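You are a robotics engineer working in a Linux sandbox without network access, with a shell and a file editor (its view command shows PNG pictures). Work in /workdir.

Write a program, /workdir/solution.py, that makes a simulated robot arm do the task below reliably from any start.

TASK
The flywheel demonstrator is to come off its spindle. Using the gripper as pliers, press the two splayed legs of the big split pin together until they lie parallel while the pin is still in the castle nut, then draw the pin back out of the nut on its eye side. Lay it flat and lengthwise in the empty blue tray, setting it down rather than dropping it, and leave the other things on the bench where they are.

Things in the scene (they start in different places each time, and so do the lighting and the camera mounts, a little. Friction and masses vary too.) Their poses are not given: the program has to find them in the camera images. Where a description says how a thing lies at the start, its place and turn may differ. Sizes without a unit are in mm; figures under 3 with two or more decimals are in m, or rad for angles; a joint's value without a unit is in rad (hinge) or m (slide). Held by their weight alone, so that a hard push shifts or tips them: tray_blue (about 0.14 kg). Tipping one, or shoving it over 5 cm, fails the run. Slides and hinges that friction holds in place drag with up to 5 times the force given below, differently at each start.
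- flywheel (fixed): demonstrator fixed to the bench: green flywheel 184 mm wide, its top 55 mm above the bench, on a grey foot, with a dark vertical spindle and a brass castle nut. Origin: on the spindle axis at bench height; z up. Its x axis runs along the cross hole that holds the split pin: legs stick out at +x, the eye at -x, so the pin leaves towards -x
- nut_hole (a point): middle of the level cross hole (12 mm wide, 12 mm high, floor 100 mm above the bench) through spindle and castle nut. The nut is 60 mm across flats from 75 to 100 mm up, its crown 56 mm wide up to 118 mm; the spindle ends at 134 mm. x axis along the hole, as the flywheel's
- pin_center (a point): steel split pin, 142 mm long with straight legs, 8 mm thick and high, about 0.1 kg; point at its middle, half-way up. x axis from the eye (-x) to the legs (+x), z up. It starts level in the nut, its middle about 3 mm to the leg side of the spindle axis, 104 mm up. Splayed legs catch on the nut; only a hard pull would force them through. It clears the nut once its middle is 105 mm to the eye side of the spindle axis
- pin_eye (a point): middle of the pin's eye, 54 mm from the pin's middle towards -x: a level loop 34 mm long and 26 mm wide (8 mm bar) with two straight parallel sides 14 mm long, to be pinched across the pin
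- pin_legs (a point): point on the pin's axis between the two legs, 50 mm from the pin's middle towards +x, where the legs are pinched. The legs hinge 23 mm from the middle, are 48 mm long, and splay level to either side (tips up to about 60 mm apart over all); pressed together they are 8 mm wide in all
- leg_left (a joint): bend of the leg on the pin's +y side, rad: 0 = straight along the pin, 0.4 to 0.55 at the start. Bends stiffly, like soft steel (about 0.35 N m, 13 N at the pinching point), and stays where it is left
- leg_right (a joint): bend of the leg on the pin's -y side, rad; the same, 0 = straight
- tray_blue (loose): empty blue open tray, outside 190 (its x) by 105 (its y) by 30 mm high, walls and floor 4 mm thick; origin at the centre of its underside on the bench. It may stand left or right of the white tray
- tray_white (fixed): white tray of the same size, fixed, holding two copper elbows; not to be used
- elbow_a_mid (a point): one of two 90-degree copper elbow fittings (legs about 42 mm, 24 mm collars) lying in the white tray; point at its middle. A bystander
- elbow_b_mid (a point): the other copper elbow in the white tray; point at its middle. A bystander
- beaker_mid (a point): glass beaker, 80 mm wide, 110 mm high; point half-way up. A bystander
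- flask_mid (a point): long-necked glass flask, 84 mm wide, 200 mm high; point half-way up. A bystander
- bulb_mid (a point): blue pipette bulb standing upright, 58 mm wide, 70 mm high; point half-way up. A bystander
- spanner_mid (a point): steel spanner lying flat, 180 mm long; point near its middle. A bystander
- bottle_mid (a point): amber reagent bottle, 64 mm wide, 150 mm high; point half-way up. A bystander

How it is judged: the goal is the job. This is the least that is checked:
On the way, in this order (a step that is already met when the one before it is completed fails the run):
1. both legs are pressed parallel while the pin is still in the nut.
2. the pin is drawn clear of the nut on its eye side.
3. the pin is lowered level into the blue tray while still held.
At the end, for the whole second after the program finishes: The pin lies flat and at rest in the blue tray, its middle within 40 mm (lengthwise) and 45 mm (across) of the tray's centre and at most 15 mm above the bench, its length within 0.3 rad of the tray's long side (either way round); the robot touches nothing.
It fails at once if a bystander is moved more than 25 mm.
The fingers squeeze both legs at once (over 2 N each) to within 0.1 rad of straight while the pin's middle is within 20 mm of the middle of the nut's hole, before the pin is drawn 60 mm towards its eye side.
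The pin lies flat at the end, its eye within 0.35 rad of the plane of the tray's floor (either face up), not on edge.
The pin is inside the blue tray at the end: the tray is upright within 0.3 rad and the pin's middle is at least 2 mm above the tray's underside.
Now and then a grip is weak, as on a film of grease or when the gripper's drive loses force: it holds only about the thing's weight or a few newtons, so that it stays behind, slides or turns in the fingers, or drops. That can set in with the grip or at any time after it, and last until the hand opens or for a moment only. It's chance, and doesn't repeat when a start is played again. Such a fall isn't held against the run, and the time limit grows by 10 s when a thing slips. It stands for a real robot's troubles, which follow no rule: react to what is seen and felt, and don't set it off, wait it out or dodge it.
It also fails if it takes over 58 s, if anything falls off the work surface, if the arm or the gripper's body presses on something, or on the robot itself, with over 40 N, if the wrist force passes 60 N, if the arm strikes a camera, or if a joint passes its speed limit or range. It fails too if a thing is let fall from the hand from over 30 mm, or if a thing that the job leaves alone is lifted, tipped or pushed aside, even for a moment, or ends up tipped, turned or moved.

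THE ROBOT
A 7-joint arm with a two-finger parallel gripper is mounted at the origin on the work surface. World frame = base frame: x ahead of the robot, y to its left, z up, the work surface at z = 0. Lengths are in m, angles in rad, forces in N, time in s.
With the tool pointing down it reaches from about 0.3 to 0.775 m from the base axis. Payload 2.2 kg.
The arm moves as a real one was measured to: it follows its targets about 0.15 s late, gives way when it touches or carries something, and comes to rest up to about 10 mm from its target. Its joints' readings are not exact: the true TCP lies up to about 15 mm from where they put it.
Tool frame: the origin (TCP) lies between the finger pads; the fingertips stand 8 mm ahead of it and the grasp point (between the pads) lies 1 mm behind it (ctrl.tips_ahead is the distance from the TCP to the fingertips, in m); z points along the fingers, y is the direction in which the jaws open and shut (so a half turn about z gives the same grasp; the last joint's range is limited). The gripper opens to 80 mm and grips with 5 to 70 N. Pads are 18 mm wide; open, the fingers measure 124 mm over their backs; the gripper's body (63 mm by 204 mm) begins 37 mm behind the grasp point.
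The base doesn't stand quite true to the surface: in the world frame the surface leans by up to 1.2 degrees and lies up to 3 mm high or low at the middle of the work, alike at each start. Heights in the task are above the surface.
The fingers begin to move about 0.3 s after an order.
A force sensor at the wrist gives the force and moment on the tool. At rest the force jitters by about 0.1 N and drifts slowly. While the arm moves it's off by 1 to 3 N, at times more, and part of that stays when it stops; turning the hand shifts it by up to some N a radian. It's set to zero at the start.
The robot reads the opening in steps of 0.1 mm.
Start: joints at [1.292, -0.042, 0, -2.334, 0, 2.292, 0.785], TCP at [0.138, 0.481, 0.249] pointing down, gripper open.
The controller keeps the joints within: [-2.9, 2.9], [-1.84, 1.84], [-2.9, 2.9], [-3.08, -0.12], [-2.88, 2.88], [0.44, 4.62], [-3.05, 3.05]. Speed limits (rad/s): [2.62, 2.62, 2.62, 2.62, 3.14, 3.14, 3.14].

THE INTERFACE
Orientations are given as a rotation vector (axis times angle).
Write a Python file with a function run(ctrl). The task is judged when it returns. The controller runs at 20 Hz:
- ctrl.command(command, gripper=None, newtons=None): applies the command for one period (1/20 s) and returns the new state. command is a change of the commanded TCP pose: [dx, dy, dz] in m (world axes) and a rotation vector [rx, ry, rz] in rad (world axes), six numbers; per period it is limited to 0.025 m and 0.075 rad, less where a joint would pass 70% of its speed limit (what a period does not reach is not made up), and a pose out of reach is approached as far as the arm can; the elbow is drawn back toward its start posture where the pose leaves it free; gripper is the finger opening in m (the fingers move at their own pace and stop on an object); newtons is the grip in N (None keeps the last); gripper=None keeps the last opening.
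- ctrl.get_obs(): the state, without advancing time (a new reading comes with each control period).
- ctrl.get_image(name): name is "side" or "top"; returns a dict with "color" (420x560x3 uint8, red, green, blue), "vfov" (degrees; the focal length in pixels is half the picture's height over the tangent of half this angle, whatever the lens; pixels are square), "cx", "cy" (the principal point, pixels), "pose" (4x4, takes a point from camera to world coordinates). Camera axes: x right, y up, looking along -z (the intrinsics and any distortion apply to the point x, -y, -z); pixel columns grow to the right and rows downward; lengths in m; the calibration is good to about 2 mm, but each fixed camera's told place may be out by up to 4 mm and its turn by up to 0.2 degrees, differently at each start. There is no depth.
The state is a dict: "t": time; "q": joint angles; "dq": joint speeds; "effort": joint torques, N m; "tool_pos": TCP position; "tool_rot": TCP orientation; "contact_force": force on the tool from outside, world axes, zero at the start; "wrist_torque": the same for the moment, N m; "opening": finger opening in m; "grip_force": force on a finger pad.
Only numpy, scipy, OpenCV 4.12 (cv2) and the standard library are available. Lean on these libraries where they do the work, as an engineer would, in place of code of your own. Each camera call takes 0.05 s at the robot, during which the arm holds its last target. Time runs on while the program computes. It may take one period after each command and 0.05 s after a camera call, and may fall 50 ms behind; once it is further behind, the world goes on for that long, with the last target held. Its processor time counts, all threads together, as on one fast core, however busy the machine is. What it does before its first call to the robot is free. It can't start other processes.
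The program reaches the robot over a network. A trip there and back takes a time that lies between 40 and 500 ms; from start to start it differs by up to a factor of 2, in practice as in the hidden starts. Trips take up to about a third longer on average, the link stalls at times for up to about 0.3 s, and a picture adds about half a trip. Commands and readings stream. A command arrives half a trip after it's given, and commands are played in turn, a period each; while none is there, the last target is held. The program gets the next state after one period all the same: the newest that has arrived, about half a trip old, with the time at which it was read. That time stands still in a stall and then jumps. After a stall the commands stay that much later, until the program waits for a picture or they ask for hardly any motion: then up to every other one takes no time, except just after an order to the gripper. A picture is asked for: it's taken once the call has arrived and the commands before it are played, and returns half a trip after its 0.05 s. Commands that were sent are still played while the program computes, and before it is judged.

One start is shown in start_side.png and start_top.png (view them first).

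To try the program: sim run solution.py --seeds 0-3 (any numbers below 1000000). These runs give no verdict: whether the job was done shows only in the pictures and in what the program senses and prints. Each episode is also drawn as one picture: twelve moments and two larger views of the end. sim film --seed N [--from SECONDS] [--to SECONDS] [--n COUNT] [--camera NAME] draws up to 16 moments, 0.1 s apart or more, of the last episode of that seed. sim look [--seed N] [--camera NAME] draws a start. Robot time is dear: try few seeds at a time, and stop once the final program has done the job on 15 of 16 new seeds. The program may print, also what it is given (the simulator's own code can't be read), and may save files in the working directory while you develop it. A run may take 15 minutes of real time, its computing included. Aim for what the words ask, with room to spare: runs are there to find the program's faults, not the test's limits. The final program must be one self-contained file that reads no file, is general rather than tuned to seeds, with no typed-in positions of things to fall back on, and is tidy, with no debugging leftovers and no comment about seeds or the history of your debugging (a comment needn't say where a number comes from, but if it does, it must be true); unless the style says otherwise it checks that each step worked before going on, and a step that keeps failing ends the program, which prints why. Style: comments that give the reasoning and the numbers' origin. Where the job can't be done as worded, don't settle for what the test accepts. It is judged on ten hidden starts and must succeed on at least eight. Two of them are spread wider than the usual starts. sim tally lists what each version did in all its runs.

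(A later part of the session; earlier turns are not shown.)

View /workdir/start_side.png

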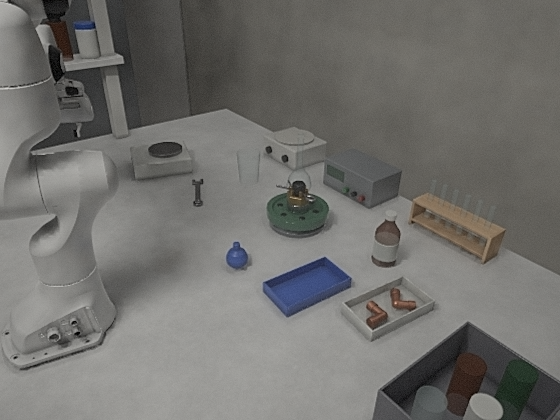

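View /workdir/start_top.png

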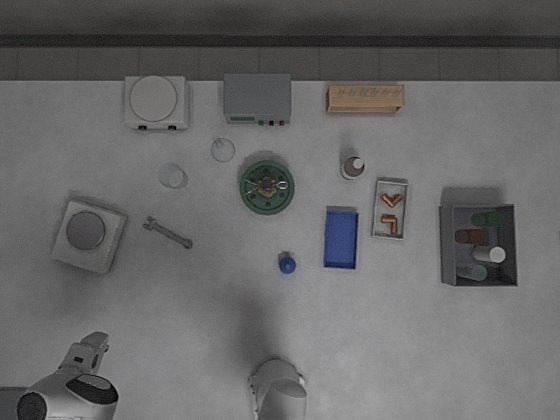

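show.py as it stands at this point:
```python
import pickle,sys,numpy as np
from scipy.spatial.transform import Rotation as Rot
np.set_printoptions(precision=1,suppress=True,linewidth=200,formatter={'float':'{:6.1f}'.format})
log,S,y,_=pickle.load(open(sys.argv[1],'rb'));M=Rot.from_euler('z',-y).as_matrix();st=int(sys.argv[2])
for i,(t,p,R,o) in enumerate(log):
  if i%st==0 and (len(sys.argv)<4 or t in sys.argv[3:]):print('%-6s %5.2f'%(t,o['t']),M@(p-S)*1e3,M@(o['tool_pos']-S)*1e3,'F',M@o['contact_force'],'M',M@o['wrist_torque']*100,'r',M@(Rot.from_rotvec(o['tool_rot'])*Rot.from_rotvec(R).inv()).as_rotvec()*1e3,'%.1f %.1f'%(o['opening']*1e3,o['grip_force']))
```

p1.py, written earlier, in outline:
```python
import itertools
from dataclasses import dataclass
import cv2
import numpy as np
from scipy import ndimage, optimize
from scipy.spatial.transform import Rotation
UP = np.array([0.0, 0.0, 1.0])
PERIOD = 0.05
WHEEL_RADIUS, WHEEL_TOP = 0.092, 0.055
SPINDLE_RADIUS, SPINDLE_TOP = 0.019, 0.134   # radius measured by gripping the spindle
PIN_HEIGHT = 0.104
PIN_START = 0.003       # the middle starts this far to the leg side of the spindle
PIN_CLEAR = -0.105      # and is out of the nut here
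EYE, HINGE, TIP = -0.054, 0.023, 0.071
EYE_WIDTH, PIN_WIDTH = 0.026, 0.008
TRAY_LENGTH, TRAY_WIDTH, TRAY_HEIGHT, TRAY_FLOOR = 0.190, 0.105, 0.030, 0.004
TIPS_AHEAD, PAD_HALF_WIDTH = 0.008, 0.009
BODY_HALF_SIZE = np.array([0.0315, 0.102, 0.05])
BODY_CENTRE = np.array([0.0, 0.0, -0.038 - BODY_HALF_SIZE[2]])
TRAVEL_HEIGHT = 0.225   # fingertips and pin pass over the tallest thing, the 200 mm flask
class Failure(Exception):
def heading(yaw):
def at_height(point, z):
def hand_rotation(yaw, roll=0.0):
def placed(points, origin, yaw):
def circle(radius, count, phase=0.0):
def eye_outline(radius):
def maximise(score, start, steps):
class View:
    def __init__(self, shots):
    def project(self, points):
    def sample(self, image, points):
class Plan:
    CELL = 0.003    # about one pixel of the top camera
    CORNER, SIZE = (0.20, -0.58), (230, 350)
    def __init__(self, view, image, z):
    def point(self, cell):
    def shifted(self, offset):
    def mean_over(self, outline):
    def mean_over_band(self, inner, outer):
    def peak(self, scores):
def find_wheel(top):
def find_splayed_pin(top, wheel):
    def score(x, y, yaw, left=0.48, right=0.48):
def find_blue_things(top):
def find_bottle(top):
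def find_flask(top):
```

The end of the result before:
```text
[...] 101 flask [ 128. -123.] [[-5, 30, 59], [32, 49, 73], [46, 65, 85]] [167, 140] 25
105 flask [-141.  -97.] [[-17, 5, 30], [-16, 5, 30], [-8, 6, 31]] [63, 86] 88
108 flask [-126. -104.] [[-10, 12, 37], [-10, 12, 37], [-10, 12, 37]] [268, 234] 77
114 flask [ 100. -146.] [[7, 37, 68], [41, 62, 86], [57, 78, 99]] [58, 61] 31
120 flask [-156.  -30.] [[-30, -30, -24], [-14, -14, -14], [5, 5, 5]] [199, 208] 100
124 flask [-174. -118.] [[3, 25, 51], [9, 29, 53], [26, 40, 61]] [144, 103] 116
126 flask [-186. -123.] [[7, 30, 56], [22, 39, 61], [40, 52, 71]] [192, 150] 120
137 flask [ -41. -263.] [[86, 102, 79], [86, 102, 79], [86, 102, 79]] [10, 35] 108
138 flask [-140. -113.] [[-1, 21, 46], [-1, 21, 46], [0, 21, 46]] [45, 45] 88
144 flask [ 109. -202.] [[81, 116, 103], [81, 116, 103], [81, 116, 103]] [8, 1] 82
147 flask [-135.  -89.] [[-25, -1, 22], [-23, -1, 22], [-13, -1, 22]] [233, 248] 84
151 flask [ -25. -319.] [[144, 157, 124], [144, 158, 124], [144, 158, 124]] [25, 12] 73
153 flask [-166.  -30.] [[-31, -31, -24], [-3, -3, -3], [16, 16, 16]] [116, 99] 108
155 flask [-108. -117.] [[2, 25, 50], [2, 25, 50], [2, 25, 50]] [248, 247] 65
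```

```bash
cd /workdir; cat > p2.py <<'E'


# ------------------------------------------------------------------------------------ motion

class Arm:
    """Moves, touches and grips, all in the frame of the arm's own readings."""

    def __init__(self, ctrl):
        self.ctrl = ctrl
        self.state = ctrl.get_obs()
        self.forces = [self.state["contact_force"]]
        self.fresh = True
        self.target, self.turn = self.position, self.rotation
        self.trim = np.zeros(3)     # added to the target to make up for joint friction
        self.sent = self.target

    @property
    def position(self):
        return np.array(self.state["tool_pos"])

    @property
    def rotation(self):
        return Rotation.from_rotvec(self.state["tool_rot"])

    @property
    def opening(self):
        return self.state["opening"]

    @property
    def force(self):
        return np.mean(self.forces[-2:], axis=0)

    def step(self, target=None, turn=None, opening=None, newtons=None):
        """One control period."""
        target = self.target if target is None else target
        turn = self.turn if turn is None else turn
        sent, before = target + self.trim, self.state["t"]
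        change = np.r_[sent - self.sent, (turn * self.turn.inv()).as_rotvec()]
        self.state = self.ctrl.command(change, gripper=opening, newtons=newtons)
        self.target, self.turn, self.sent = target, turn, sent
        self.fresh = self.state["t"] > before   # false while the link stalls
        self.forces = self.forces[-3:] + [self.state["contact_force"]]

    def wait(self, seconds):
        end = self.state["t"] + seconds
        while self.state["t"] < end:
            self.step()

    def correct(self, ignore=None):
        """Integrate the position error, except along `ignore`, where the arm is meant to lag.

        The gain, 2.4 / s, is about the most that the 0.3 s of measured lag allows.
        """
        error = self.target - self.position
        if ignore is not None:
            error -= ignore * (error @ ignore)
        if self.fresh:
            self.trim = np.clip(self.trim + 0.12 * error, -0.012, 0.012)

    def move(self, goal, turn=None, speed=0.28, each=None):
        """Straight move with a smooth start and stop; stops early once `each()` is true."""
        start, start_turn = self.target, self.turn
        swing = np.zeros(3) if turn is None else (turn * start_turn.inv()).as_rotvec()
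        distance = np.linalg.norm(goal - start)
        # The peak is pi / 2 times the mean rate, and stays under the limits of one period.
        # Short moves are held to 1 m/s2.
        seconds = max(distance / speed, np.linalg.norm(swing) / 0.85, 2.2 * np.sqrt(distance), 0.2)
        count = int(np.ceil(seconds / PERIOD))
        for share in (1 - np.cos(np.pi * np.arange(1, count + 1) / count)) / 2:
            self.step(start + share * (goal - start), Rotation.from_rotvec(share * swing) * start_turn)
            if each is not None and each():
                return False
        return True

    def settle(self, tolerance=0.0015):
        """Let the arm catch up, then work off the few mm that friction leaves."""
        self.wait(0.3)
        for _ in range(24):
            if np.linalg.norm(self.target - self.position) < tolerance:
                return
            self.correct()
            self.step()

    def touch(self, direction, reach, speed=0.03, newtons=4.0):
        """Creep along `direction` until something resists; False if nothing does within `reach`."""
        rest, start = self.force, self.target
        while (self.target - start) @ direction < reach + 0.01:
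            if (rest - self.force) @ direction > newtons:
                self.wait(0.1)
                return True
            self.correct(ignore=direction)
            # No new reading means no news of contact, so the target waits for one.
            self.step(self.target + direction * speed * PERIOD * self.fresh)
        return False

    def relax(self):
        """Take the pose the arm has been pushed to as the new target."""
        self.trim = np.zeros(3)
        self.move(self.position)

    def fingers(self, opening, newtons=None):
        """Order an opening and go on at once."""
        self.step(opening=opening, newtons=newtons)

    def open(self, opening):
        self.fingers(opening)
        self.await_opening(opening)

    def await_opening(self, opening):
        end = self.state["t"] + 2.0
        while abs(self.opening - opening) > 0.004 and self.state["t"] < end:
            self.step()

    def grip(self, newtons):
        """Close the fingers, wait until they stand still and return the opening."""
        start, first = self.state["t"], self.opening
        self.fingers(0.0, newtons)
        last, since = first, start
        while self.state["t"] < start + 3.0:
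            self.step()
            now = self.state["t"]
            if abs(self.opening - last) > 0.00025:
                last, since = self.opening, now
            if now - since > (0.19 if last < first - 0.002 else 1.0):
                break
        return self.opening

    def view(self, camera, count=1):
        view = View([self.ctrl.get_image(camera) for _ in range(count)])
        self.step()
        return view
E
cat > exp2_tail.py <<'E'

def clearance(obs,p,R):
    q=R.inv().apply(obs-p)-BODY_CENTRE;d=np.abs(q)-BODY_HALF_SIZE
    return (np.linalg.norm(np.maximum(d,0),axis=1)+np.minimum(d.max(1),0)).min()
def run(ctrl):
    arm=Arm(ctrl);arm.fingers(0,20)
    top=arm.view('top',2);side=arm.view('side')
    p,yaw=find_splayed_pin(top,find_wheel(top));tr,ty,bu=find_blue_things(top)
    u=heading(yaw);w=heading(yaw+np.pi/2);S=at_height(p-.003*u,0);ctrl.frame(S,yaw)
    ctrl.tag('go');arm.move(at_height(S,TRAVEL_HEIGHT),hand_rotation(yaw));arm.move(at_height(S,.163));arm.wait(.3)
    ctrl.tag('z');assert arm.touch(-UP,.04);O=S+UP*(arm.position[2]-.008-.134)
    ctrl.tag('tox');arm.move(O+.152*UP);arm.move(O+.152*UP+.05*u);arm.move(O+.133*UP+.05*u);arm.wait(.2)
    ctrl.tag('x');assert arm.touch(-u,.045);O=O+u*((arm.position-O)@u-.028)
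    ctrl.tag('toy');arm.fingers(.08);arm.trim*=0;arm.move(O+.134*UP+.034*u);arm.await_opening(.08);arm.move(O+.134*UP);arm.settle(.003)
    ctrl.tag('y');g=arm.grip(20);O=O+w*((arm.position-O)@w);print('offset',Rotation.from_euler('z',-yaw).apply(O-S)*1e3,g,arm.state['t'])
    ctrl.tag('tolegs');arm.fingers(.08);arm.trim*=0;arm.move(O+.134*UP);arm.await_opening(.08);arm.move(O+.134*UP+.063*u);arm.move(O+.105*UP+.063*u);arm.settle()
    ctrl.tag('squeeze');g=arm.grip(70);print('legs',g,arm.state['t']);arm.view('side')
    ctrl.tag('toeye');arm.open(.03);arm.fingers(.06);arm.move(O+.15*UP+.063*u)
    if LOOK: arm.move(O+.23*UP+.063*u);arm.move(O+.23*UP+.25*u);arm.wait(.3);arm.view('top',2);arm.move(O+.23*UP-.052*u)
    arm.move(O+.15*UP-.052*u);arm.move(O+.106*UP-.052*u);arm.settle()
    ctrl.tag('eye');g=arm.grip(70);print('eye',g,arm.state['t']);arm.view('side')
    ctrl.tag('roll');R=hand_rotation(yaw,-.7);arm.move(arm.target+.001*UP,R)
    ctrl.tag('draw');arm.move(arm.target-.12*u,speed=.08);arm.wait(.2);arm.view('side');arm.view('top')
    ctrl.tag('lift');arm.move(at_height(arm.target,TRAVEL_HEIGHT))
    T=tr+(O-S)-.054*heading(ty)
    ctrl.tag('carry');arm.move(at_height(T,TRAVEL_HEIGHT),hand_rotation(ty));arm.wait(.3);arm.view('side');arm.view('top')
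    ctrl.tag('lower');arm.move(T+.05*UP);arm.settle(.003);arm.view('side');arm.view('top')
    ctrl.tag('touch');print(arm.touch(-UP,.06),(arm.position-T)*1e3,arm.opening)
    ctrl.tag('rel');arm.move(arm.position+.001*UP);arm.open(.04);arm.move(at_height(T,TRAVEL_HEIGHT));arm.move(np.array([.3,.1,.3]));arm.wait(.3);arm.view('top',2);arm.view('side')
LOOK=True
E
cat > harness.py <<'E'

import pickle as _pk
_run=run
class _Spy:
    def __init__(s,c):s.c=c;s.log=[];s.ims=[];s.t='';s.S=np.zeros(3);s.y=0;s.o=c.get_obs();s.p=s.o['tool_pos'].copy();s.R=Rotation.from_rotvec(s.o['tool_rot']);s.tips_ahead=c.tips_ahead
    def frame(s,S,y):s.S=S;s.y=y
    def tag(s,t):s.t=t
    def get_obs(s):return s.c.get_obs()
    def get_image(s,n):
        i=s.c.get_image(n);s.ims.append((s.t,n,i,s.o));return i
    def command(s,d,gripper=None,newtons=None):
        s.o=s.c.command(d,gripper=gripper,newtons=newtons);s.p=s.p+d[:3];s.R=Rotation.from_rotvec(d[3:])*s.R;s.log.append((s.t,s.p,s.R.as_rotvec(),s.o));return s.o
def run(ctrl):
    s=_Spy(ctrl)
    try:_run(s)
    finally:
        n='/workdir/log/%s_%.3f_%.3f.pkl'%(NAME,s.S[0],s.S[1]);print(n);_pk.dump((s.log,s.S,s.y,s.ims),open(n,'wb'))
E
(cat p1.py p2.py exp2_tail.py harness.py; echo "NAME='e2'") > exp2.py; sim run exp2.py --seeds 2-3
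```

```text
seed 2: ran (38.94 s, 0.11 s of it while the program computed)
  peaks (forces smoothed over 0.04 s; joint_speed as a share of its limit): {'wrist_N': 14.4, 'joint_speed': 0.61}
  printed:
    offset [-5.03455688 -0.49073387  8.53803009] 0.038213 10.8833
    legs 0.003502 15.0833
    eye 0.025131999999999998 23.575
    True [ 0.83257559 -0.78464778 11.52313443] 0.025131999999999998
    /workdir/log/e2_0.626_0.052.pkl
seed 3: ran (39.09 s, 0.07 s of it while the program computed)
  peaks (forces smoothed over 0.04 s; joint_speed as a share of its limit): {'wrist_N': 17.75, 'joint_speed': 0.71}
  printed:
    offset [ 0.50541087 -4.06177153  4.87877718] 0.038213 10.3333
    legs 0.0033989999999999997 14.7333
    eye 0.024926 23.3167
    True [-1.09671247 41.19076531 38.92375348] 0.024926
    /workdir/log/e2_0.477_0.158.pkl
seed 2 drawn, picture: /workdir/pics/film_16_2.png
seed 3 drawn, picture: /workdir/pics/film_16_3.png
2 run
```

```bash
cd /workdir; python3 show.py log/e2_0.626*.pkl 2 squeeze eye roll draw lift touch| cut -c1-190;  python3 show.py log/e2_0.477*.pkl 3 squeeze roll draw lift carry lower touch| cut -c1-190
cat > ims.py <<'E'
import sys,pickle
from p1 import *
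R=[]
for f in sys.argv[1:]:
    l,S,y,ims=pickle.load(open(f,'rb'));last=None
    for t,n,im,o in ims:
        if (t,n)==last or t=='':continue
        last=(t,n);P=o['tool_pos'].copy()
        if t=='toeye':P=S+[0,0,.1]
        if t=='rel':P=[x[3]['tool_pos'] for x in l if x[0]=='touch'][-1]
        x,y=View([im]).project(P).astype(int);c=cv2.getRectSubPix(im['color'],(106,106),(int(x),int(y)))
        c=cv2.resize(np.clip(c*1.5,0,255).astype('u1'),None,fx=3,fy=3,interpolation=cv2.INTER_CUBIC);cv2.putText(c,t+' '+n,(3,14),0,.5,(255,0,0));R.append(c)
    while len(R)%6:R.append(R[0]*0)
cv2.imwrite('z.png',np.vstack([np.hstack(R[i:i+6]) for i in range(0,len(R),6)])[...,::-1])
E
python3 ims.py log/e2*
```

View /workdir/z.png

```text
squeeze 13.78 [  57.8   -7.2  111.3] [  57.9   -0.1  113.8] F [  -0.2   -0.2   -0.1] M [  -3.8    4.5    0.5] r [  12.1  -10.0    2.6] 80.0 0.0
squeeze 13.88 [  57.8   -7.2  111.3] [  58.1   -0.6  113.4] F [   0.0   -0.1   -0.2] M [  -4.3    4.5   -1.0] r [  12.0   -9.9    2.5] 80.0 0.0
squeeze 13.98 [  57.8   -7.2  111.3] [  58.2   -0.8  113.2] F [  -0.0   -0.1   -0.1] M [  -3.5    4.3   -0.6] r [  11.8  -10.0    2.5] 80.0 0.0
squeeze 14.08 [  57.8   -7.2  111.3] [  58.2   -0.9  113.3] F [  -0.0   -0.1   -0.1] M [  -2.9    4.3   -0.7] r [  11.6  -10.1    2.5] 77.2 0.0
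squeeze 14.18 [  57.8   -7.2  111.3] [  58.3   -0.9  113.4] F [  -0.0   -0.1   -0.2] M [  -2.5    3.8    0.5] r [  11.6  -10.2    2.5] 68.4 0.0
squeeze 14.28 [  57.8   -7.2  111.3] [  58.3   -0.9  113.4] F [  -0.0   -0.2   -0.1] M [  -2.6    4.5    0.1] r [  11.6  -10.2    2.5] 58.5 0.0
squeeze 14.38 [  57.8   -7.2  111.3] [  58.2   -0.9  113.4] F [   0.2   -0.5   -0.3] M [  -9.6   -1.0    3.5] r [  11.5  -10.2    2.5] 48.6 20.4
squeeze 14.48 [  57.8   -7.2  111.3] [  58.2   -1.5  113.6] F [  -0.0   -3.3   -0.2] M [ -80.6   -3.6   30.7] r [  10.4  -10.0    2.9] 38.9 20.7
squeeze 14.58 [  57.8   -7.2  111.3] [  58.3   -3.2  114.5] F [   2.3    0.9    0.1] M [   8.3  -39.7   17.7] r [   7.0   -9.9    3.3] 28.9 20.7
squeeze 14.68 [  57.8   -7.2  111.3] [  58.9   -2.6  113.7] F [   1.1   -1.5    0.2] M [ -37.6   -8.3    9.6] r [   8.3   -9.9    4.3] 19.1 22.4
squeeze 14.78 [  57.8   -7.2  111.3] [  58.6   -2.7  113.4] F [   0.1    0.1    1.5] M [  -0.3    3.6   -1.1] r [   8.7   -9.5    3.9] 9.1 25.6
squeeze 14.88 [  57.8   -7.2  111.3] [  58.7   -2.8  113.5] F [  -0.3    0.3    1.5] M [   3.4   13.2   -0.5] r [   8.4   -9.6    3.9] 3.5 69.9
squeeze 14.98 [  57.8   -7.2  111.3] [  58.6   -2.8  113.5] F [  -0.3    0.3    1.8] M [   3.4    8.6   -1.5] r [   8.5   -9.6    4.0] 3.5 69.9
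squeeze 15.08 [  57.8   -7.2  111.3] [  58.7   -2.8  113.5] F [  -0.3    0.3    1.7] M [   2.3    9.4   -0.6] r [   8.4   -9.6    4.0] 3.5 69.9
eye    22.73 [ -58.3    3.0  119.2] [ -56.8   -0.7  114.6] F [  -0.1    0.2    0.2] M [  -1.7    0.4   -0.3] r [   5.8   16.4   -3.5] 60.0 0.0
eye    22.82 [ -58.3    3.0  119.2] [ -57.0   -0.1  114.8] F [  -0.0   -0.2    0.0] M [  -0.9    0.8   -0.3] r [   6.4   16.2   -3.6] 60.0 0.0
eye    22.93 [ -58.3    3.0  119.2] [ -57.0    0.1  115.0] F [  -0.2   -0.0   -0.1] M [  -0.7    1.0   -1.3] r [   6.6   16.0   -3.7] 60.0 0.0
eye    23.02 [ -58.3    3.0  119.2] [ -57.0    0.2  115.0] F [  -0.1    0.0    0.2] M [  -2.7    1.4    1.1] r [   6.8   15.7   -3.7] 57.3 0.0
eye    23.12 [ -58.3    3.0  119.2] [ -57.0    0.2  114.9] F [  -0.2    0.1    0.4] M [  -2.8    0.9    0.3] r [   6.9   15.4   -3.8] 48.4 0.0
eye    23.23 [ -58.3    3.0  119.2] [ -57.0    0.2  114.9] F [  -0.1   -0.1    0.3] M [  -2.2    1.4    0.4] r [   7.1   15.2   -3.8] 38.5 0.0
eye    23.32 [ -58.3    3.0  119.2] [ -56.9    0.2  114.9] F [  -0.1   -0.1    0.1] M [  -1.6    1.6   -1.1] r [   7.1   14.9   -3.9] 28.5 0.0
eye    23.43 [ -58.3    3.0  119.2] [ -57.0    0.2  114.9] F [  -0.2    0.0    0.1] M [  -1.8    1.9    0.3] r [   7.3   14.7   -4.0] 25.1 70.0
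eye    23.52 [ -58.3    3.0  119.2] [ -57.0    0.2  114.9] F [  -0.3    0.1    0.3] M [  -0.8    3.6    0.5] r [   7.4   14.5   -4.0] 25.1 70.0
eye    23.74 [ -58.3    3.0  119.2] [ -57.0    0.2  114.9] F [  -0.2    0.1    0.4] M [  -0.4    3.9    0.7] r [   7.5   14.1   -4.2] 25.1 70.0
roll   23.84 [ -58.3    3.0  119.2] [ -57.0    0.2  114.9] F [  -0.3    0.1    0.4] M [  -1.1    4.4   -0.0] r [  31.2   14.0   -4.4] 25.1 70.0
roll   23.94 [ -58.3    3.0  119.3] [ -57.0    0.2  114.9] F [  -0.7    0.0    0.1] M [   2.7    4.0   -0.3] r [  98.2   13.5   -4.9] 25.1 70.0
roll   24.04 [ -58.3    3.0  119.4] [ -56.5   -0.9  114.7] F [  -0.7    2.0    1.9] M [  62.0    0.6   17.9] r [ 181.1    5.8   -4.0] 25.1 69.9
roll   24.14 [ -58.3    3.0  119.6] [ -56.1   -1.2  114.4] F [   0.5    3.2    4.5] M [  97.8   -0.9   25.4] r [ 253.4    0.2    5.5] 25.1 69.9
roll   24.24 [ -58.3    3.0  119.8] [ -55.8   -1.0  114.5] F [   0.6    4.5    5.6] M [ 118.4  -29.3   33.6] r [ 290.5    3.6   10.7] 25.1 69.9
roll   24.34 [ -58.3    3.0  120.0] [ -55.9   -0.1  114.4] F [   0.4    4.6    6.7] M [  80.1  -39.2   27.0] r [ 286.8   10.1   11.0] 25.1 70.0
roll   24.44 [ -58.3    3.0  120.1] [ -56.4    2.7  115.1] F [   0.2    0.5    0.7] M [  41.7  -11.6    4.3] r [ 275.0    6.0    6.7] 25.1 70.0
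roll   24.54 [ -58.3    3.0  120.2] [ -60.4    5.1  115.2] F [  -0.6   -3.2    1.8] M [   9.3   -7.8   -9.4] r [ 252.1    1.9   -2.9] 25.1 70.0
draw   24.64 [ -58.7    3.0  120.2] [ -63.9    6.1  113.8] F [  -0.9   -3.7    3.2] M [ -14.8  -15.9  -16.2] r [ 187.9   -5.3  -11.1] 25.1 70.0
draw   24.74 [ -61.3    3.0  120.2] [ -62.9    6.4  113.8] F [  -1.8   -1.8    0.9] M [  19.7   16.8  -26.8] r [ 127.3   -3.7   -7.7] 25.1 70.0
draw   24.84 [ -66.4    3.0  120.2] [ -59.8    6.1  114.2] F [   0.4    0.1    0.2] M [  69.2    4.0   -4.7] r [  93.8    5.3   -3.1] 25.1 70.0
draw   24.94 [ -73.8    3.0  120.2] [ -58.1    5.8  114.3] F [   1.5    0.4   -0.8] M [  98.1   -8.6    8.7] r [  82.2    7.5   -6.4] 25.1 70.0
draw   25.04 [ -83.1    3.0  120.2] [ -62.0    5.8  114.2] F [   0.9    2.2   -1.4] M [ 122.3   -6.5   15.3] r [  79.9    8.0  -12.1] 25.1 70.0
draw   25.14 [ -93.9    3.0  120.2] [ -69.6    5.8  113.9] F [   1.7    1.8   -0.7] M [ 122.1  -10.4   17.1] r [  77.3   11.6  -14.9] 25.1 70.0
draw   25.24 [-105.9    3.0  120.2] [ -78.6    5.2  113.4] F [   0.8    1.7    0.4] M [ 127.6  -19.3   29.2] r [  73.4   14.2  -15.0] 25.1 70.0
draw   25.34 [-118.3    3.0  120.2] [ -89.6    4.3  112.7] F [  -0.7    3.6   -0.3] M [ 132.2  -25.0   37.6] r [  68.9   18.3  -13.9] 25.1 70.0
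draw   25.44 [-130.8    3.0  120.2] [-102.3    3.4  112.1] F [   0.5    3.3    0.5] M [ 132.5  -27.1   40.5] r [  64.9   22.9  -13.4] 25.1 70.0
draw   25.54 [-142.7    3.0  120.2] [-115.5    3.0  111.6] F [   0.2    3.7    1.2] M [ 128.6  -26.6   39.1] r [  63.3   25.6  -13.6] 25.1 70.0
draw   25.64 [-153.6    3.0  120.2] [-128.4    2.7  111.2] F [   1.2    2.7    1.8] M [ 127.4  -25.7   36.3] r [  63.5   26.3  -14.0] 25.1 70.0
draw   25.74 [-162.9    3.0  120.2] [-141.0    2.4  111.2] F [   0.3    1.5    1.8] M [ 108.6  -21.1   20.9] r [  63.9   25.2  -15.4] 25.1 70.0
draw   25.84 [-170.3    3.0  120.2] [-153.2    0.8  112.0] F [  -0.3    0.2   -0.6] M [  94.8   -0.1   -2.1] r [  62.7   22.1  -20.6] 25.1 70.0
draw   25.94 [-175.4    3.0  120.2] [-164.3    0.6  111.0] F [  -1.1    0.3   -1.0] M [ 102.1    3.1   -3.1] r [  66.9   23.9  -22.2] 25.1 70.0
draw   26.04 [-178.0    3.0  120.2] [-172.1    0.9  110.1] F [  -0.4    0.9   -0.8] M [ 103.1    3.6   -2.4] r [  68.9   23.0  -21.0] 25.1 70.0
draw   26.14 [-178.3    3.0  120.2] [-177.0    1.1  109.8] F [  -0.4    0.5   -1.3] M [ 101.9    2.4   -2.5] r [  69.7   20.9  -19.1] 25.1 70.0
draw   26.24 [-178.3    3.0  120.2] [-179.6    1.1  110.1] F [  -0.6    0.3   -0.9] M [ 101.4    3.4   -2.1] r [  70.0   18.7  -17.3] 25.1 70.0
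draw   26.49 [-178.3    3.0  120.2] [-178.2    1.3  110.9] F [  -0.1    0.3   -0.8] M [ 100.8    0.4   -0.0] r [  69.5   13.7  -13.0] 25.1 70.0
lift   26.71 [-178.3    3.0  121.4] [-178.0    1.4  110.8] F [  -0.3    0.1   -1.0] M [ 101.3    1.6   -0.1] r [  69.6   13.1  -12.0] 25.1 70.0
lift   26.81 [-178.3    3.0  130.6] [-178.2    1.4  110.9] F [  -0.7    0.4   -0.7] M [ 102.2    1.8    0.5] r [  69.4   13.0  -12.2] 25.1 70.0
lift   26.91 [-178.3    3.0  147.5] [-178.2    0.6  112.6] F [  -0.4    0.5   -2.2] M [ 112.0    2.0   -0.5] r [  66.1   12.7  -11.9] 25.1 70.0
lift   27.01 [-178.3    3.0  169.2] [-177.9   -2.5  120.9] F [   0.3    1.5   -3.2] M [ 116.1    4.8   -3.0] r [  52.3    9.6   -9.5] 25.1 70.0
lift   27.11 [-178.3    3.0  191.8] [-177.4   -7.4  138.2] F [   0.5    0.3   -3.3] M [ 114.3    2.5    3.3] r [  30.4    2.9   -5.5] 25.1 70.0
lift   27.21 [-178.3    3.0  211.5] [-178.4  -12.3  162.6] F [   0.3   -2.3   -3.3] M [ 108.6    5.5   -1.0] r [  15.5    2.8   -5.4] 25.1 70.0
lift   27.31 [-178.3    3.0  224.9] [-179.0  -14.7  190.3] F [   0.2   -0.2   -1.0] M [  97.6    5.5   -1.3] r [   8.5    4.3   -6.6] 25.1 70.0
lift   27.41 [-178.3    3.0  229.6] [-178.3  -13.0  213.8] F [  -0.6    1.5    0.7] M [  91.2    4.9   -0.5] r [  12.0    2.3   -6.3] 25.1 70.0
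touch  31.67 [-327.6    7.2   64.1] [-326.9    9.0   58.4] F [  -0.3    0.0   -0.9] M [  -3.8   11.2   -0.4] r [  38.1  -51.1    5.0] 25.1 70.0
touch  31.77 [-327.6    7.3   61.1] [-326.7    9.0   58.2] F [  -0.4    0.1   -0.9] M [  -3.4   11.9   -1.1] r [  38.7  -51.3    5.2] 25.1 70.0
touch  31.87 [-327.7    7.4   58.1] [-326.1    9.1   57.5] F [  -0.2    0.2   -1.2] M [  -4.5   10.7   -0.6] r [  39.4  -51.9    5.5] 25.1 70.0
touch  31.97 [-327.9    7.4   55.1] [-325.7    9.2   56.5] F [  -0.2    0.7   -1.3] M [  -5.0    9.8   -1.2] r [  39.9  -53.8    5.6] 25.1 70.0
touch  32.07 [-328.2    7.5   52.1] [-325.7    9.4   55.3] F [  -0.3    0.2   -1.0] M [  -5.7   11.9   -1.0] r [  40.0  -55.9    5.4] 25.1 70.0
touch  32.17 [-328.5    7.4   49.1] [-326.0   10.1   53.8] F [   0.2    0.5   -0.9] M [  -4.2   11.5   -0.6] r [  40.0  -57.6    5.2] 25.1 70.0
touch  32.27 [-328.7    7.2   46.1] [-326.3   10.7   51.7] F [  -0.2   -0.1   -0.5] M [  -3.9   12.8   -0.7] r [  40.0  -58.5    5.0] 25.1 70.0
touch  32.37 [-328.8    6.8   43.1] [-326.5   11.0   48.9] F [   0.2   -0.0   -0.6] M [  -5.3   12.8   -1.2] r [  40.0  -58.5    5.0] 25.1 70.0
touch  32.47 [-328.9    6.4   40.1] [-326.6   11.4   45.6] F [  -0.3    0.4   -1.0] M [  -4.1   11.8   -1.4] r [  40.0  -58.0    5.1] 25.1 70.0
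touch  32.57 [-329.0    5.9   37.1] [-326.7   11.8   42.5] F [  -0.4    0.2   -1.1] M [  -4.5   12.8   -0.2] r [  39.8  -57.4    5.1] 25.1 70.0
touch  32.67 [-329.0    5.3   34.1] [-326.7   12.1   39.6] F [  -0.4    0.4   -1.0] M [  -4.6   11.8   -0.6] r [  39.5  -56.8    5.2] 25.1 70.0
touch  32.77 [-329.1    4.6   31.1] [-326.7   12.3   36.9] F [  -0.3    0.2   -0.7] M [  -2.5   11.5   -1.4] r [  39.1  -56.3    5.3] 25.1 70.0
touch  32.87 [-329.1    3.9   28.1] [-326.7   12.2   34.2] F [  -0.5    0.7   -1.1] M [  -3.5   12.8   -0.9] r [  38.7  -56.0    5.3] 25.1 70.0
touch  32.97 [-329.2    3.3   25.1] [-326.8   11.7   31.5] F [  -0.1    0.7   -0.9] M [  -5.0   12.5   -1.0] r [  38.6  -55.7    5.3] 25.1 70.0
touch  33.07 [-329.2    2.8   22.1] [-326.9   11.0   28.6] F [  -0.8    0.5   -1.0] M [  -2.9   11.1   -1.2] r [  38.6  -55.5    5.4] 25.1 70.0
touch  33.17 [-329.2    2.4   19.1] [-326.9   10.3   25.6] F [  -0.5    0.1   -0.8] M [  -4.9   11.6   -1.2] r [  38.8  -55.2    5.4] 25.1 70.0
touch  33.27 [-329.2    2.2   16.1] [-327.0    9.8   22.5] F [  -0.4   -0.1   -1.0] M [  -4.7   12.1   -0.7] r [  39.1  -54.9    5.4] 25.1 70.0
touch  33.37 [-329.2    2.1   13.1] [-327.1    9.2   20.0] F [  -0.0    2.4    7.7] M [  47.0   18.8   -2.3] r [  38.5  -54.4    5.1] 25.1 75.8
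touch  33.47 [-329.2    2.1   13.1] [-327.3    8.3   20.1] F [  -0.1    1.8    6.2] M [  33.1   14.3   -1.5] r [  36.9  -54.6    4.6] 25.1 74.2
squeeze 13.43 [  62.3   -9.7  107.4] [  63.2   -3.8  110.5] F [  -0.1   -0.1   -0.4] M [  -2.3    5.9   -0.0] r [  12.3  -11.1    0.1] 80.0 0.0
squeeze 13.58 [  62.3   -9.7  107.4] [  63.3   -4.1  109.9] F [   0.1    0.3   -0.7] M [  -2.1    5.7    0.9] r [  13.0  -10.9    0.1] 80.0 0.0
squeeze 13.73 [  62.3   -9.7  107.4] [  63.3   -4.3  109.8] F [  -0.0    0.2   -0.2] M [  -1.8    5.2    0.6] r [  12.9  -10.9   -0.1] 78.9 0.0
squeeze 13.88 [  62.3   -9.7  107.4] [  63.3   -4.3  109.8] F [   0.2    0.1   -0.4] M [  -1.8    5.5    0.2] r [  12.8  -10.9   -0.1] 65.9 0.0
squeeze 14.04 [  62.3   -9.7  107.4] [  63.2   -4.3  109.8] F [   0.2    0.4   -0.3] M [   2.6    4.2   -0.0] r [  12.8  -10.9   -0.2] 50.2 0.1
squeeze 14.18 [  62.3   -9.7  107.4] [  63.2   -4.4  109.9] F [   0.4    0.5   -0.1] M [   1.4    1.0   -0.7] r [  12.7  -10.9   -0.2] 36.6 23.0
squeeze 14.33 [  62.3   -9.7  107.4] [  63.2   -4.4  109.8] F [   1.6    3.6    0.9] M [  72.5  -20.7  -15.7] r [  12.8  -10.9   -0.2] 21.5 23.3
squeeze 14.48 [  62.3   -9.7  107.4] [  63.4   -4.3  109.8] F [   0.3    0.5    0.5] M [   8.4   -1.8   -0.7] r [  12.9  -10.8   -0.6] 6.6 31.0
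squeeze 14.63 [  62.3   -9.7  107.4] [  63.3   -4.5  109.9] F [   0.3    0.3   -0.2] M [  -1.0   -1.3   -0.1] r [  12.4  -10.9   -0.8] 3.4 69.1
squeeze 14.93 [  62.3   -9.7  107.4] [  63.3   -4.6  109.9] F [   0.3    0.3   -0.3] M [  -0.0   -3.3   -1.1] r [  12.4  -11.0   -0.8] 3.4 69.1
roll   23.61 [ -52.4   -0.9  116.1] [ -51.0   -4.1  111.3] F [  -0.2   -0.0   -0.0] M [   1.7    7.0   -0.2] r [  32.6    3.8   -7.4] 24.9 70.0
roll   23.76 [ -52.4   -0.9  116.2] [ -51.0   -4.1  111.3] F [   0.2   -0.4   -0.3] M [   6.1    5.1    0.0] r [ 146.3    3.0   -7.6] 24.9 70.0
roll   23.91 [ -52.4   -0.9  116.5] [ -51.0   -5.3  110.8] F [   2.3    1.9    3.9] M [  73.9  -30.5   16.9] r [ 268.9   -1.7   -2.7] 24.9 70.0
roll   24.06 [ -52.4   -0.9  116.8] [ -52.0   -4.9  111.0] F [   3.4    2.0    3.4] M [  80.2  -42.9   20.9] r [ 318.1    5.0    7.0] 24.9 70.0
roll   24.21 [ -52.4   -0.9  117.0] [ -56.7   -0.7  112.4] F [  -0.5   -1.2   -0.3] M [  49.1    6.2   -2.2] r [ 306.7    6.0    0.1] 24.9 70.0
roll   24.36 [ -52.4   -0.9  117.0] [ -54.9    1.5  114.6] F [  -2.2   -4.4   -2.2] M [   2.2   37.1  -33.1] r [ 220.0   -8.5   -0.2] 24.9 70.0
draw   24.51 [ -55.3   -0.9  117.0] [ -50.9    1.4  112.9] F [  -0.5   -1.5    0.1] M [  44.0   13.5  -16.7] r [ 122.8  -12.5   -4.8] 24.9 70.0
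draw   24.66 [ -63.8   -0.9  117.0] [ -50.4    0.2  111.4] F [   0.2    0.1    0.4] M [  82.6   -5.7    4.0] r [  91.4  -10.9   -6.9] 24.9 70.0
draw   24.81 [ -77.1   -0.9  117.0] [ -56.4   -0.1  111.7] F [   1.1    0.7   -0.4] M [ 104.8   -9.8   13.1] r [  88.3   -4.4   -9.6] 24.9 70.0
draw   24.96 [ -93.8   -0.9  117.0] [ -70.3   -0.0  111.2] F [   1.2    2.4    1.5] M [ 111.0  -18.4   20.2] r [  86.0    3.7  -20.3] 24.9 70.0
draw   25.11 [-112.4   -0.9  117.0] [ -86.1   -0.2  110.5] F [   1.9    1.0    0.7] M [ 108.6  -27.0   25.7] r [  83.6    7.1  -24.7] 24.9 70.0
draw   25.26 [-130.9   -0.9  117.0] [-104.9   -0.2  109.6] F [   0.2    0.6    0.6] M [ 101.4  -27.9   22.5] r [  83.1    8.3  -26.4] 24.9 70.0
draw   25.41 [-147.6   -0.9  117.0] [-124.8    0.8  109.1] F [   1.5    0.5    0.7] M [  88.4  -24.2   11.3] r [  82.0    6.7  -29.4] 24.9 70.0
draw   25.56 [-160.9   -0.9  117.0] [-143.0    0.8  109.5] F [   0.4   -0.7    0.7] M [  83.0  -16.8    1.0] r [  81.2    3.9  -32.0] 24.9 70.0
draw   25.71 [-169.4   -0.9  117.0] [-158.2    1.4  108.8] F [  -0.7    0.4   -1.4] M [ 101.9    3.4   -3.1] r [  83.6    4.0  -30.7] 24.9 70.0
draw   25.86 [-172.4   -0.9  117.0] [-168.4    1.5  108.5] F [  -0.8   -0.4   -0.9] M [  98.9    2.6   -3.1] r [  83.7    2.2  -28.5] 24.9 70.0
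draw   26.01 [-172.4   -0.9  117.0] [-173.0    1.1  108.3] F [   0.1   -0.1   -1.6] M [  99.8    6.5   -2.9] r [  82.5   -0.2  -26.0] 24.9 70.0
draw   26.46 [-172.4   -0.9  117.0] [-170.9    0.4  108.4] F [   0.1   -0.1   -1.1] M [  99.0    3.5    0.2] r [  79.9   -6.0  -12.1] 24.9 70.0
lift   26.61 [-172.4   -0.9  127.8] [-170.8    0.4  108.4] F [  -0.1    0.0   -1.1] M [ 100.2    6.0   -1.1] r [  79.6   -6.4  -10.6] 24.9 70.0
lift   26.76 [-172.4   -0.9  156.1] [-170.0   -1.1  111.4] F [   0.1   -0.1   -2.6] M [ 112.6    5.0    0.8] r [  73.0   -8.5   -7.4] 24.9 70.0
lift   26.91 [-172.4   -0.9  191.1] [-170.4   -8.2  129.4] F [   0.4   -0.1   -3.2] M [ 113.2    8.1   -3.1] r [  47.7  -12.2   -9.6] 24.9 70.0
lift   27.06 [-172.4   -0.9  219.4] [-168.9  -15.5  163.3] F [  -1.1   -1.4   -2.1] M [ 102.6   11.5   -3.1] r [  35.1   -8.8    5.5] 24.9 70.0
lift   27.21 [-172.4   -0.9  230.2] [-164.5  -12.1  200.1] F [   0.5    0.2   -0.4] M [  92.2    6.5    3.6] r [  35.7  -14.7   21.8] 24.9 70.0
carry  27.36 [-174.5   -0.6  230.2] [-164.1   -2.3  217.3] F [   1.0    0.8    0.2] M [ 100.3    3.6    5.5] r [  39.1   -6.8   42.8] 24.9 70.0
carry  27.51 [-180.8    0.2  230.2] [-167.6    2.3  217.8] F [  -0.4   -0.1   -1.8] M [ 103.9   16.7   -4.6] r [  33.7   10.5   86.4] 24.9 70.0
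carry  27.66 [-190.9    1.6  230.2] [-165.0    5.3  218.2] F [  -0.6    0.1   -0.9] M [ 103.6   10.2   -1.5] r [  12.6   31.0  167.4] 24.9 70.0
carry  27.81 [-204.4    3.5  230.2] [-162.5    6.8  219.7] F [  -0.3   -0.0   -0.8] M [ 100.6    6.8    1.8] r [ -25.3   59.9  278.5] 24.9 70.0
carry  27.96 [-220.6    5.7  230.2] [-165.2    7.9  218.8] F [  -0.1   -0.1   -1.3] M [ 101.5    6.8    0.7] r [ -68.4  100.1  401.9] 24.9 70.0
carry  28.11 [-238.6    8.2  230.2] [-170.8    7.2  217.2] F [  -0.2   -0.1   -1.5] M [ 100.6    2.8    1.9] r [-116.7  148.0  524.3] 24.9 70.0
carry  28.27 [-257.6   10.8  230.2] [-180.0    6.4  216.7] F [   0.4    0.9   -1.7] M [  96.6   -2.8    5.7] r [-164.7  181.1  623.6] 24.9 70.0
carry  28.41 [-276.5   13.4  230.2] [-194.6    7.3  217.5] F [   0.3   -0.7   -0.6] M [  91.8   -3.8    5.3] r [-202.5  183.9  671.2] 24.9 70.0
carry  28.56 [-294.5   15.9  230.2] [-214.3    8.8  218.2] F [   0.6   -0.5   -1.9] M [  82.0   -5.6   -0.5] r [-226.9  161.9  640.1] 24.9 70.0
carry  28.71 [-310.7   18.1  230.2] [-235.1   12.5  218.2] F [   0.7    0.2   -1.3] M [  75.6   -6.1   -1.8] r [-230.1  153.8  615.3] 24.9 70.0
carry  28.86 [-324.2   20.0  230.2] [-252.5   14.9  218.7] F [   0.1    0.3   -1.4] M [  61.8  -10.4   -0.8] r [-228.7  142.0  577.9] 24.9 70.0
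carry  29.01 [-334.3   21.4  230.2] [-266.3   16.4  218.7] F [  -0.9   -1.4   -1.4] M [  53.3   -7.6   -1.9] r [-221.1  128.8  529.8] 24.9 70.0
carry  29.16 [-340.6   22.2  230.2] [-276.2   17.1  218.1] F [   0.1   -0.3   -1.3] M [  45.3   -8.0   -1.5] r [-205.2  114.4  474.3] 24.9 70.0
carry  29.31 [-342.8   22.5  230.2] [-284.2   17.6  216.8] F [   0.0   -0.3    0.5] M [  38.9   -5.5   -1.8] r [-182.7   95.4  411.9] 24.9 70.0
carry  29.46 [-342.8   22.5  230.2] [-288.8   18.0  215.5] F [  -0.1   -0.1   -0.6] M [  35.8   -3.0   -2.1] r [-163.9   79.5  365.9] 24.9 70.0
carry  29.61 [-342.8   22.5  230.2] [-289.1   17.5  214.7] F [   0.2   -0.3   -1.2] M [  34.1   -6.7   -0.3] r [-156.7   73.7  352.0] 24.9 70.0
lower  30.06 [-342.8   22.5  229.0] [-289.4   17.3  215.2] F [   0.1   -0.2   -0.8] M [  33.6   -5.1   -0.1] r [-156.8   69.9  345.0] 24.9 70.0
lower  30.21 [-342.8   22.5  212.2] [-289.3   17.2  215.1] F [  -0.3    0.0   -0.6] M [  33.2   -5.0    0.9] r [-157.1   69.6  344.1] 24.9 70.0
lower  30.36 [-342.8   22.5  179.3] [-288.5   17.0  210.8] F [  -1.3    0.1    1.4] M [  26.5   -2.2   -0.7] r [-152.6   67.7  338.2] 24.9 70.0
lower  30.51 [-342.8   22.5  138.1] [-287.1   17.3  188.0] F [  -0.3   -0.4   -0.9] M [  27.5   -6.4   -1.1] r [-140.1   69.4  328.5] 24.9 70.0
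lower  30.66 [-342.8   22.5   98.6] [-286.2   18.1  145.6] F [  -1.7   -0.9    0.6] M [  28.7   -9.5   -0.1] r [-128.3   74.6  326.0] 24.9 70.0
lower  30.82 [-342.8   22.5   70.3] [-286.7   20.0   98.3] F [   0.7   -0.4    0.2] M [  28.4   -8.3   -0.7] r [-118.5   74.1  324.5] 24.9 70.0
lower  30.96 [-342.8   22.5   60.0] [-287.5   21.0   65.2] F [   0.5   -0.0   -1.6] M [  28.8   -8.4    0.3] r [-115.9   68.7  323.5] 24.9 70.0
lower  31.11 [-342.8   22.5   60.0] [-287.7   21.7   46.4] F [  -0.2   -0.6   -2.3] M [  30.0   -6.9   -0.5] r [-117.7   59.8  322.5] 24.9 70.0
lower  31.26 [-342.8   22.5   60.0] [-288.2   20.4   44.6] F [   0.1    0.1   -1.2] M [  25.9   -3.9   -1.0] r [-123.7   56.7  323.0] 24.9 70.0
lower  31.41 [-353.7   22.3   62.5] [-287.8   19.3   44.7] F [  -0.0   -0.1   -0.9] M [  27.2   -4.7   -1.2] r [-127.4   56.2  323.6] 24.9 70.0
lower  31.56 [-353.8   20.7   66.1] [-290.7   18.8   46.0] F [   0.8   -0.1   -1.4] M [  30.6  -15.0    1.8] r [-129.8   60.4  324.1] 24.9 70.0
lower  31.71 [-353.9   19.5   66.9] [-300.6   17.7   49.8] F [  -1.1    0.2   -0.8] M [  30.8    1.1   -1.3] r [-134.7   73.7  320.6] 24.9 70.0
lower  31.86 [-354.0   19.1   66.9] [-302.2   15.6   51.7] F [   0.1   -0.3   -1.6] M [  29.2  -11.1    0.5] r [-138.8   76.7  321.2] 24.9 70.0
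lower  32.01 [-353.9   19.4   66.9] [-301.9   14.6   52.2] F [   0.2   -0.2   -1.3] M [  29.5  -10.3    0.1] r [-141.0   76.0  321.1] 24.9 70.0
lower  32.16 [-353.9   19.9   66.9] [-301.7   14.4   52.3] F [  -0.0   -0.2   -1.1] M [  29.9   -9.8   -0.4] r [-141.8   75.2  320.1] 24.9 70.0
lower  32.31 [-353.8   20.4   66.9] [-301.5   14.2   52.4] F [  -0.1   -0.2   -1.1] M [  30.6   -9.6    1.4] r [-142.4   74.6  320.2] 24.9 70.0
lower  32.46 [-353.8   21.0   66.9] [-301.4   14.1   52.4] F [  -0.1    0.2   -1.0] M [  29.4   -7.0    0.4] r [-142.9   74.1  320.9] 24.9 70.0
lower  32.89 [-353.8   21.2   66.9] [-301.6   14.0   52.8] F [  -0.2    0.0   -1.2] M [  31.3   -8.6    0.9] r [-143.7   73.7  322.7] 24.9 70.0
touch  33.05 [-353.7   21.9   62.4] [-301.6   13.9   52.8] F [  -0.3   -0.0   -1.0] M [  31.9   -7.5    0.7] r [-143.9   73.6  322.8] 24.9 70.0
touch  33.19 [-353.7   22.6   57.9] [-301.4   14.2   52.0] F [  -0.3    0.5   -1.2] M [  29.5   -6.8    0.6] r [-143.9   72.7  323.1] 24.9 70.0
touch  33.34 [-353.6   23.0   53.4] [-301.0   15.8   48.3] F [  -0.9    0.1   -0.4] M [  29.5   -7.1    0.3] r [-140.4   70.6  323.3] 24.9 70.0
touch  33.49 [-353.6   22.8   48.9] [-300.7   17.1   43.9] F [  -1.3    0.6    8.7] M [  17.7    9.4   -2.5] r [-136.8   69.3  323.4] 24.9 76.1
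```

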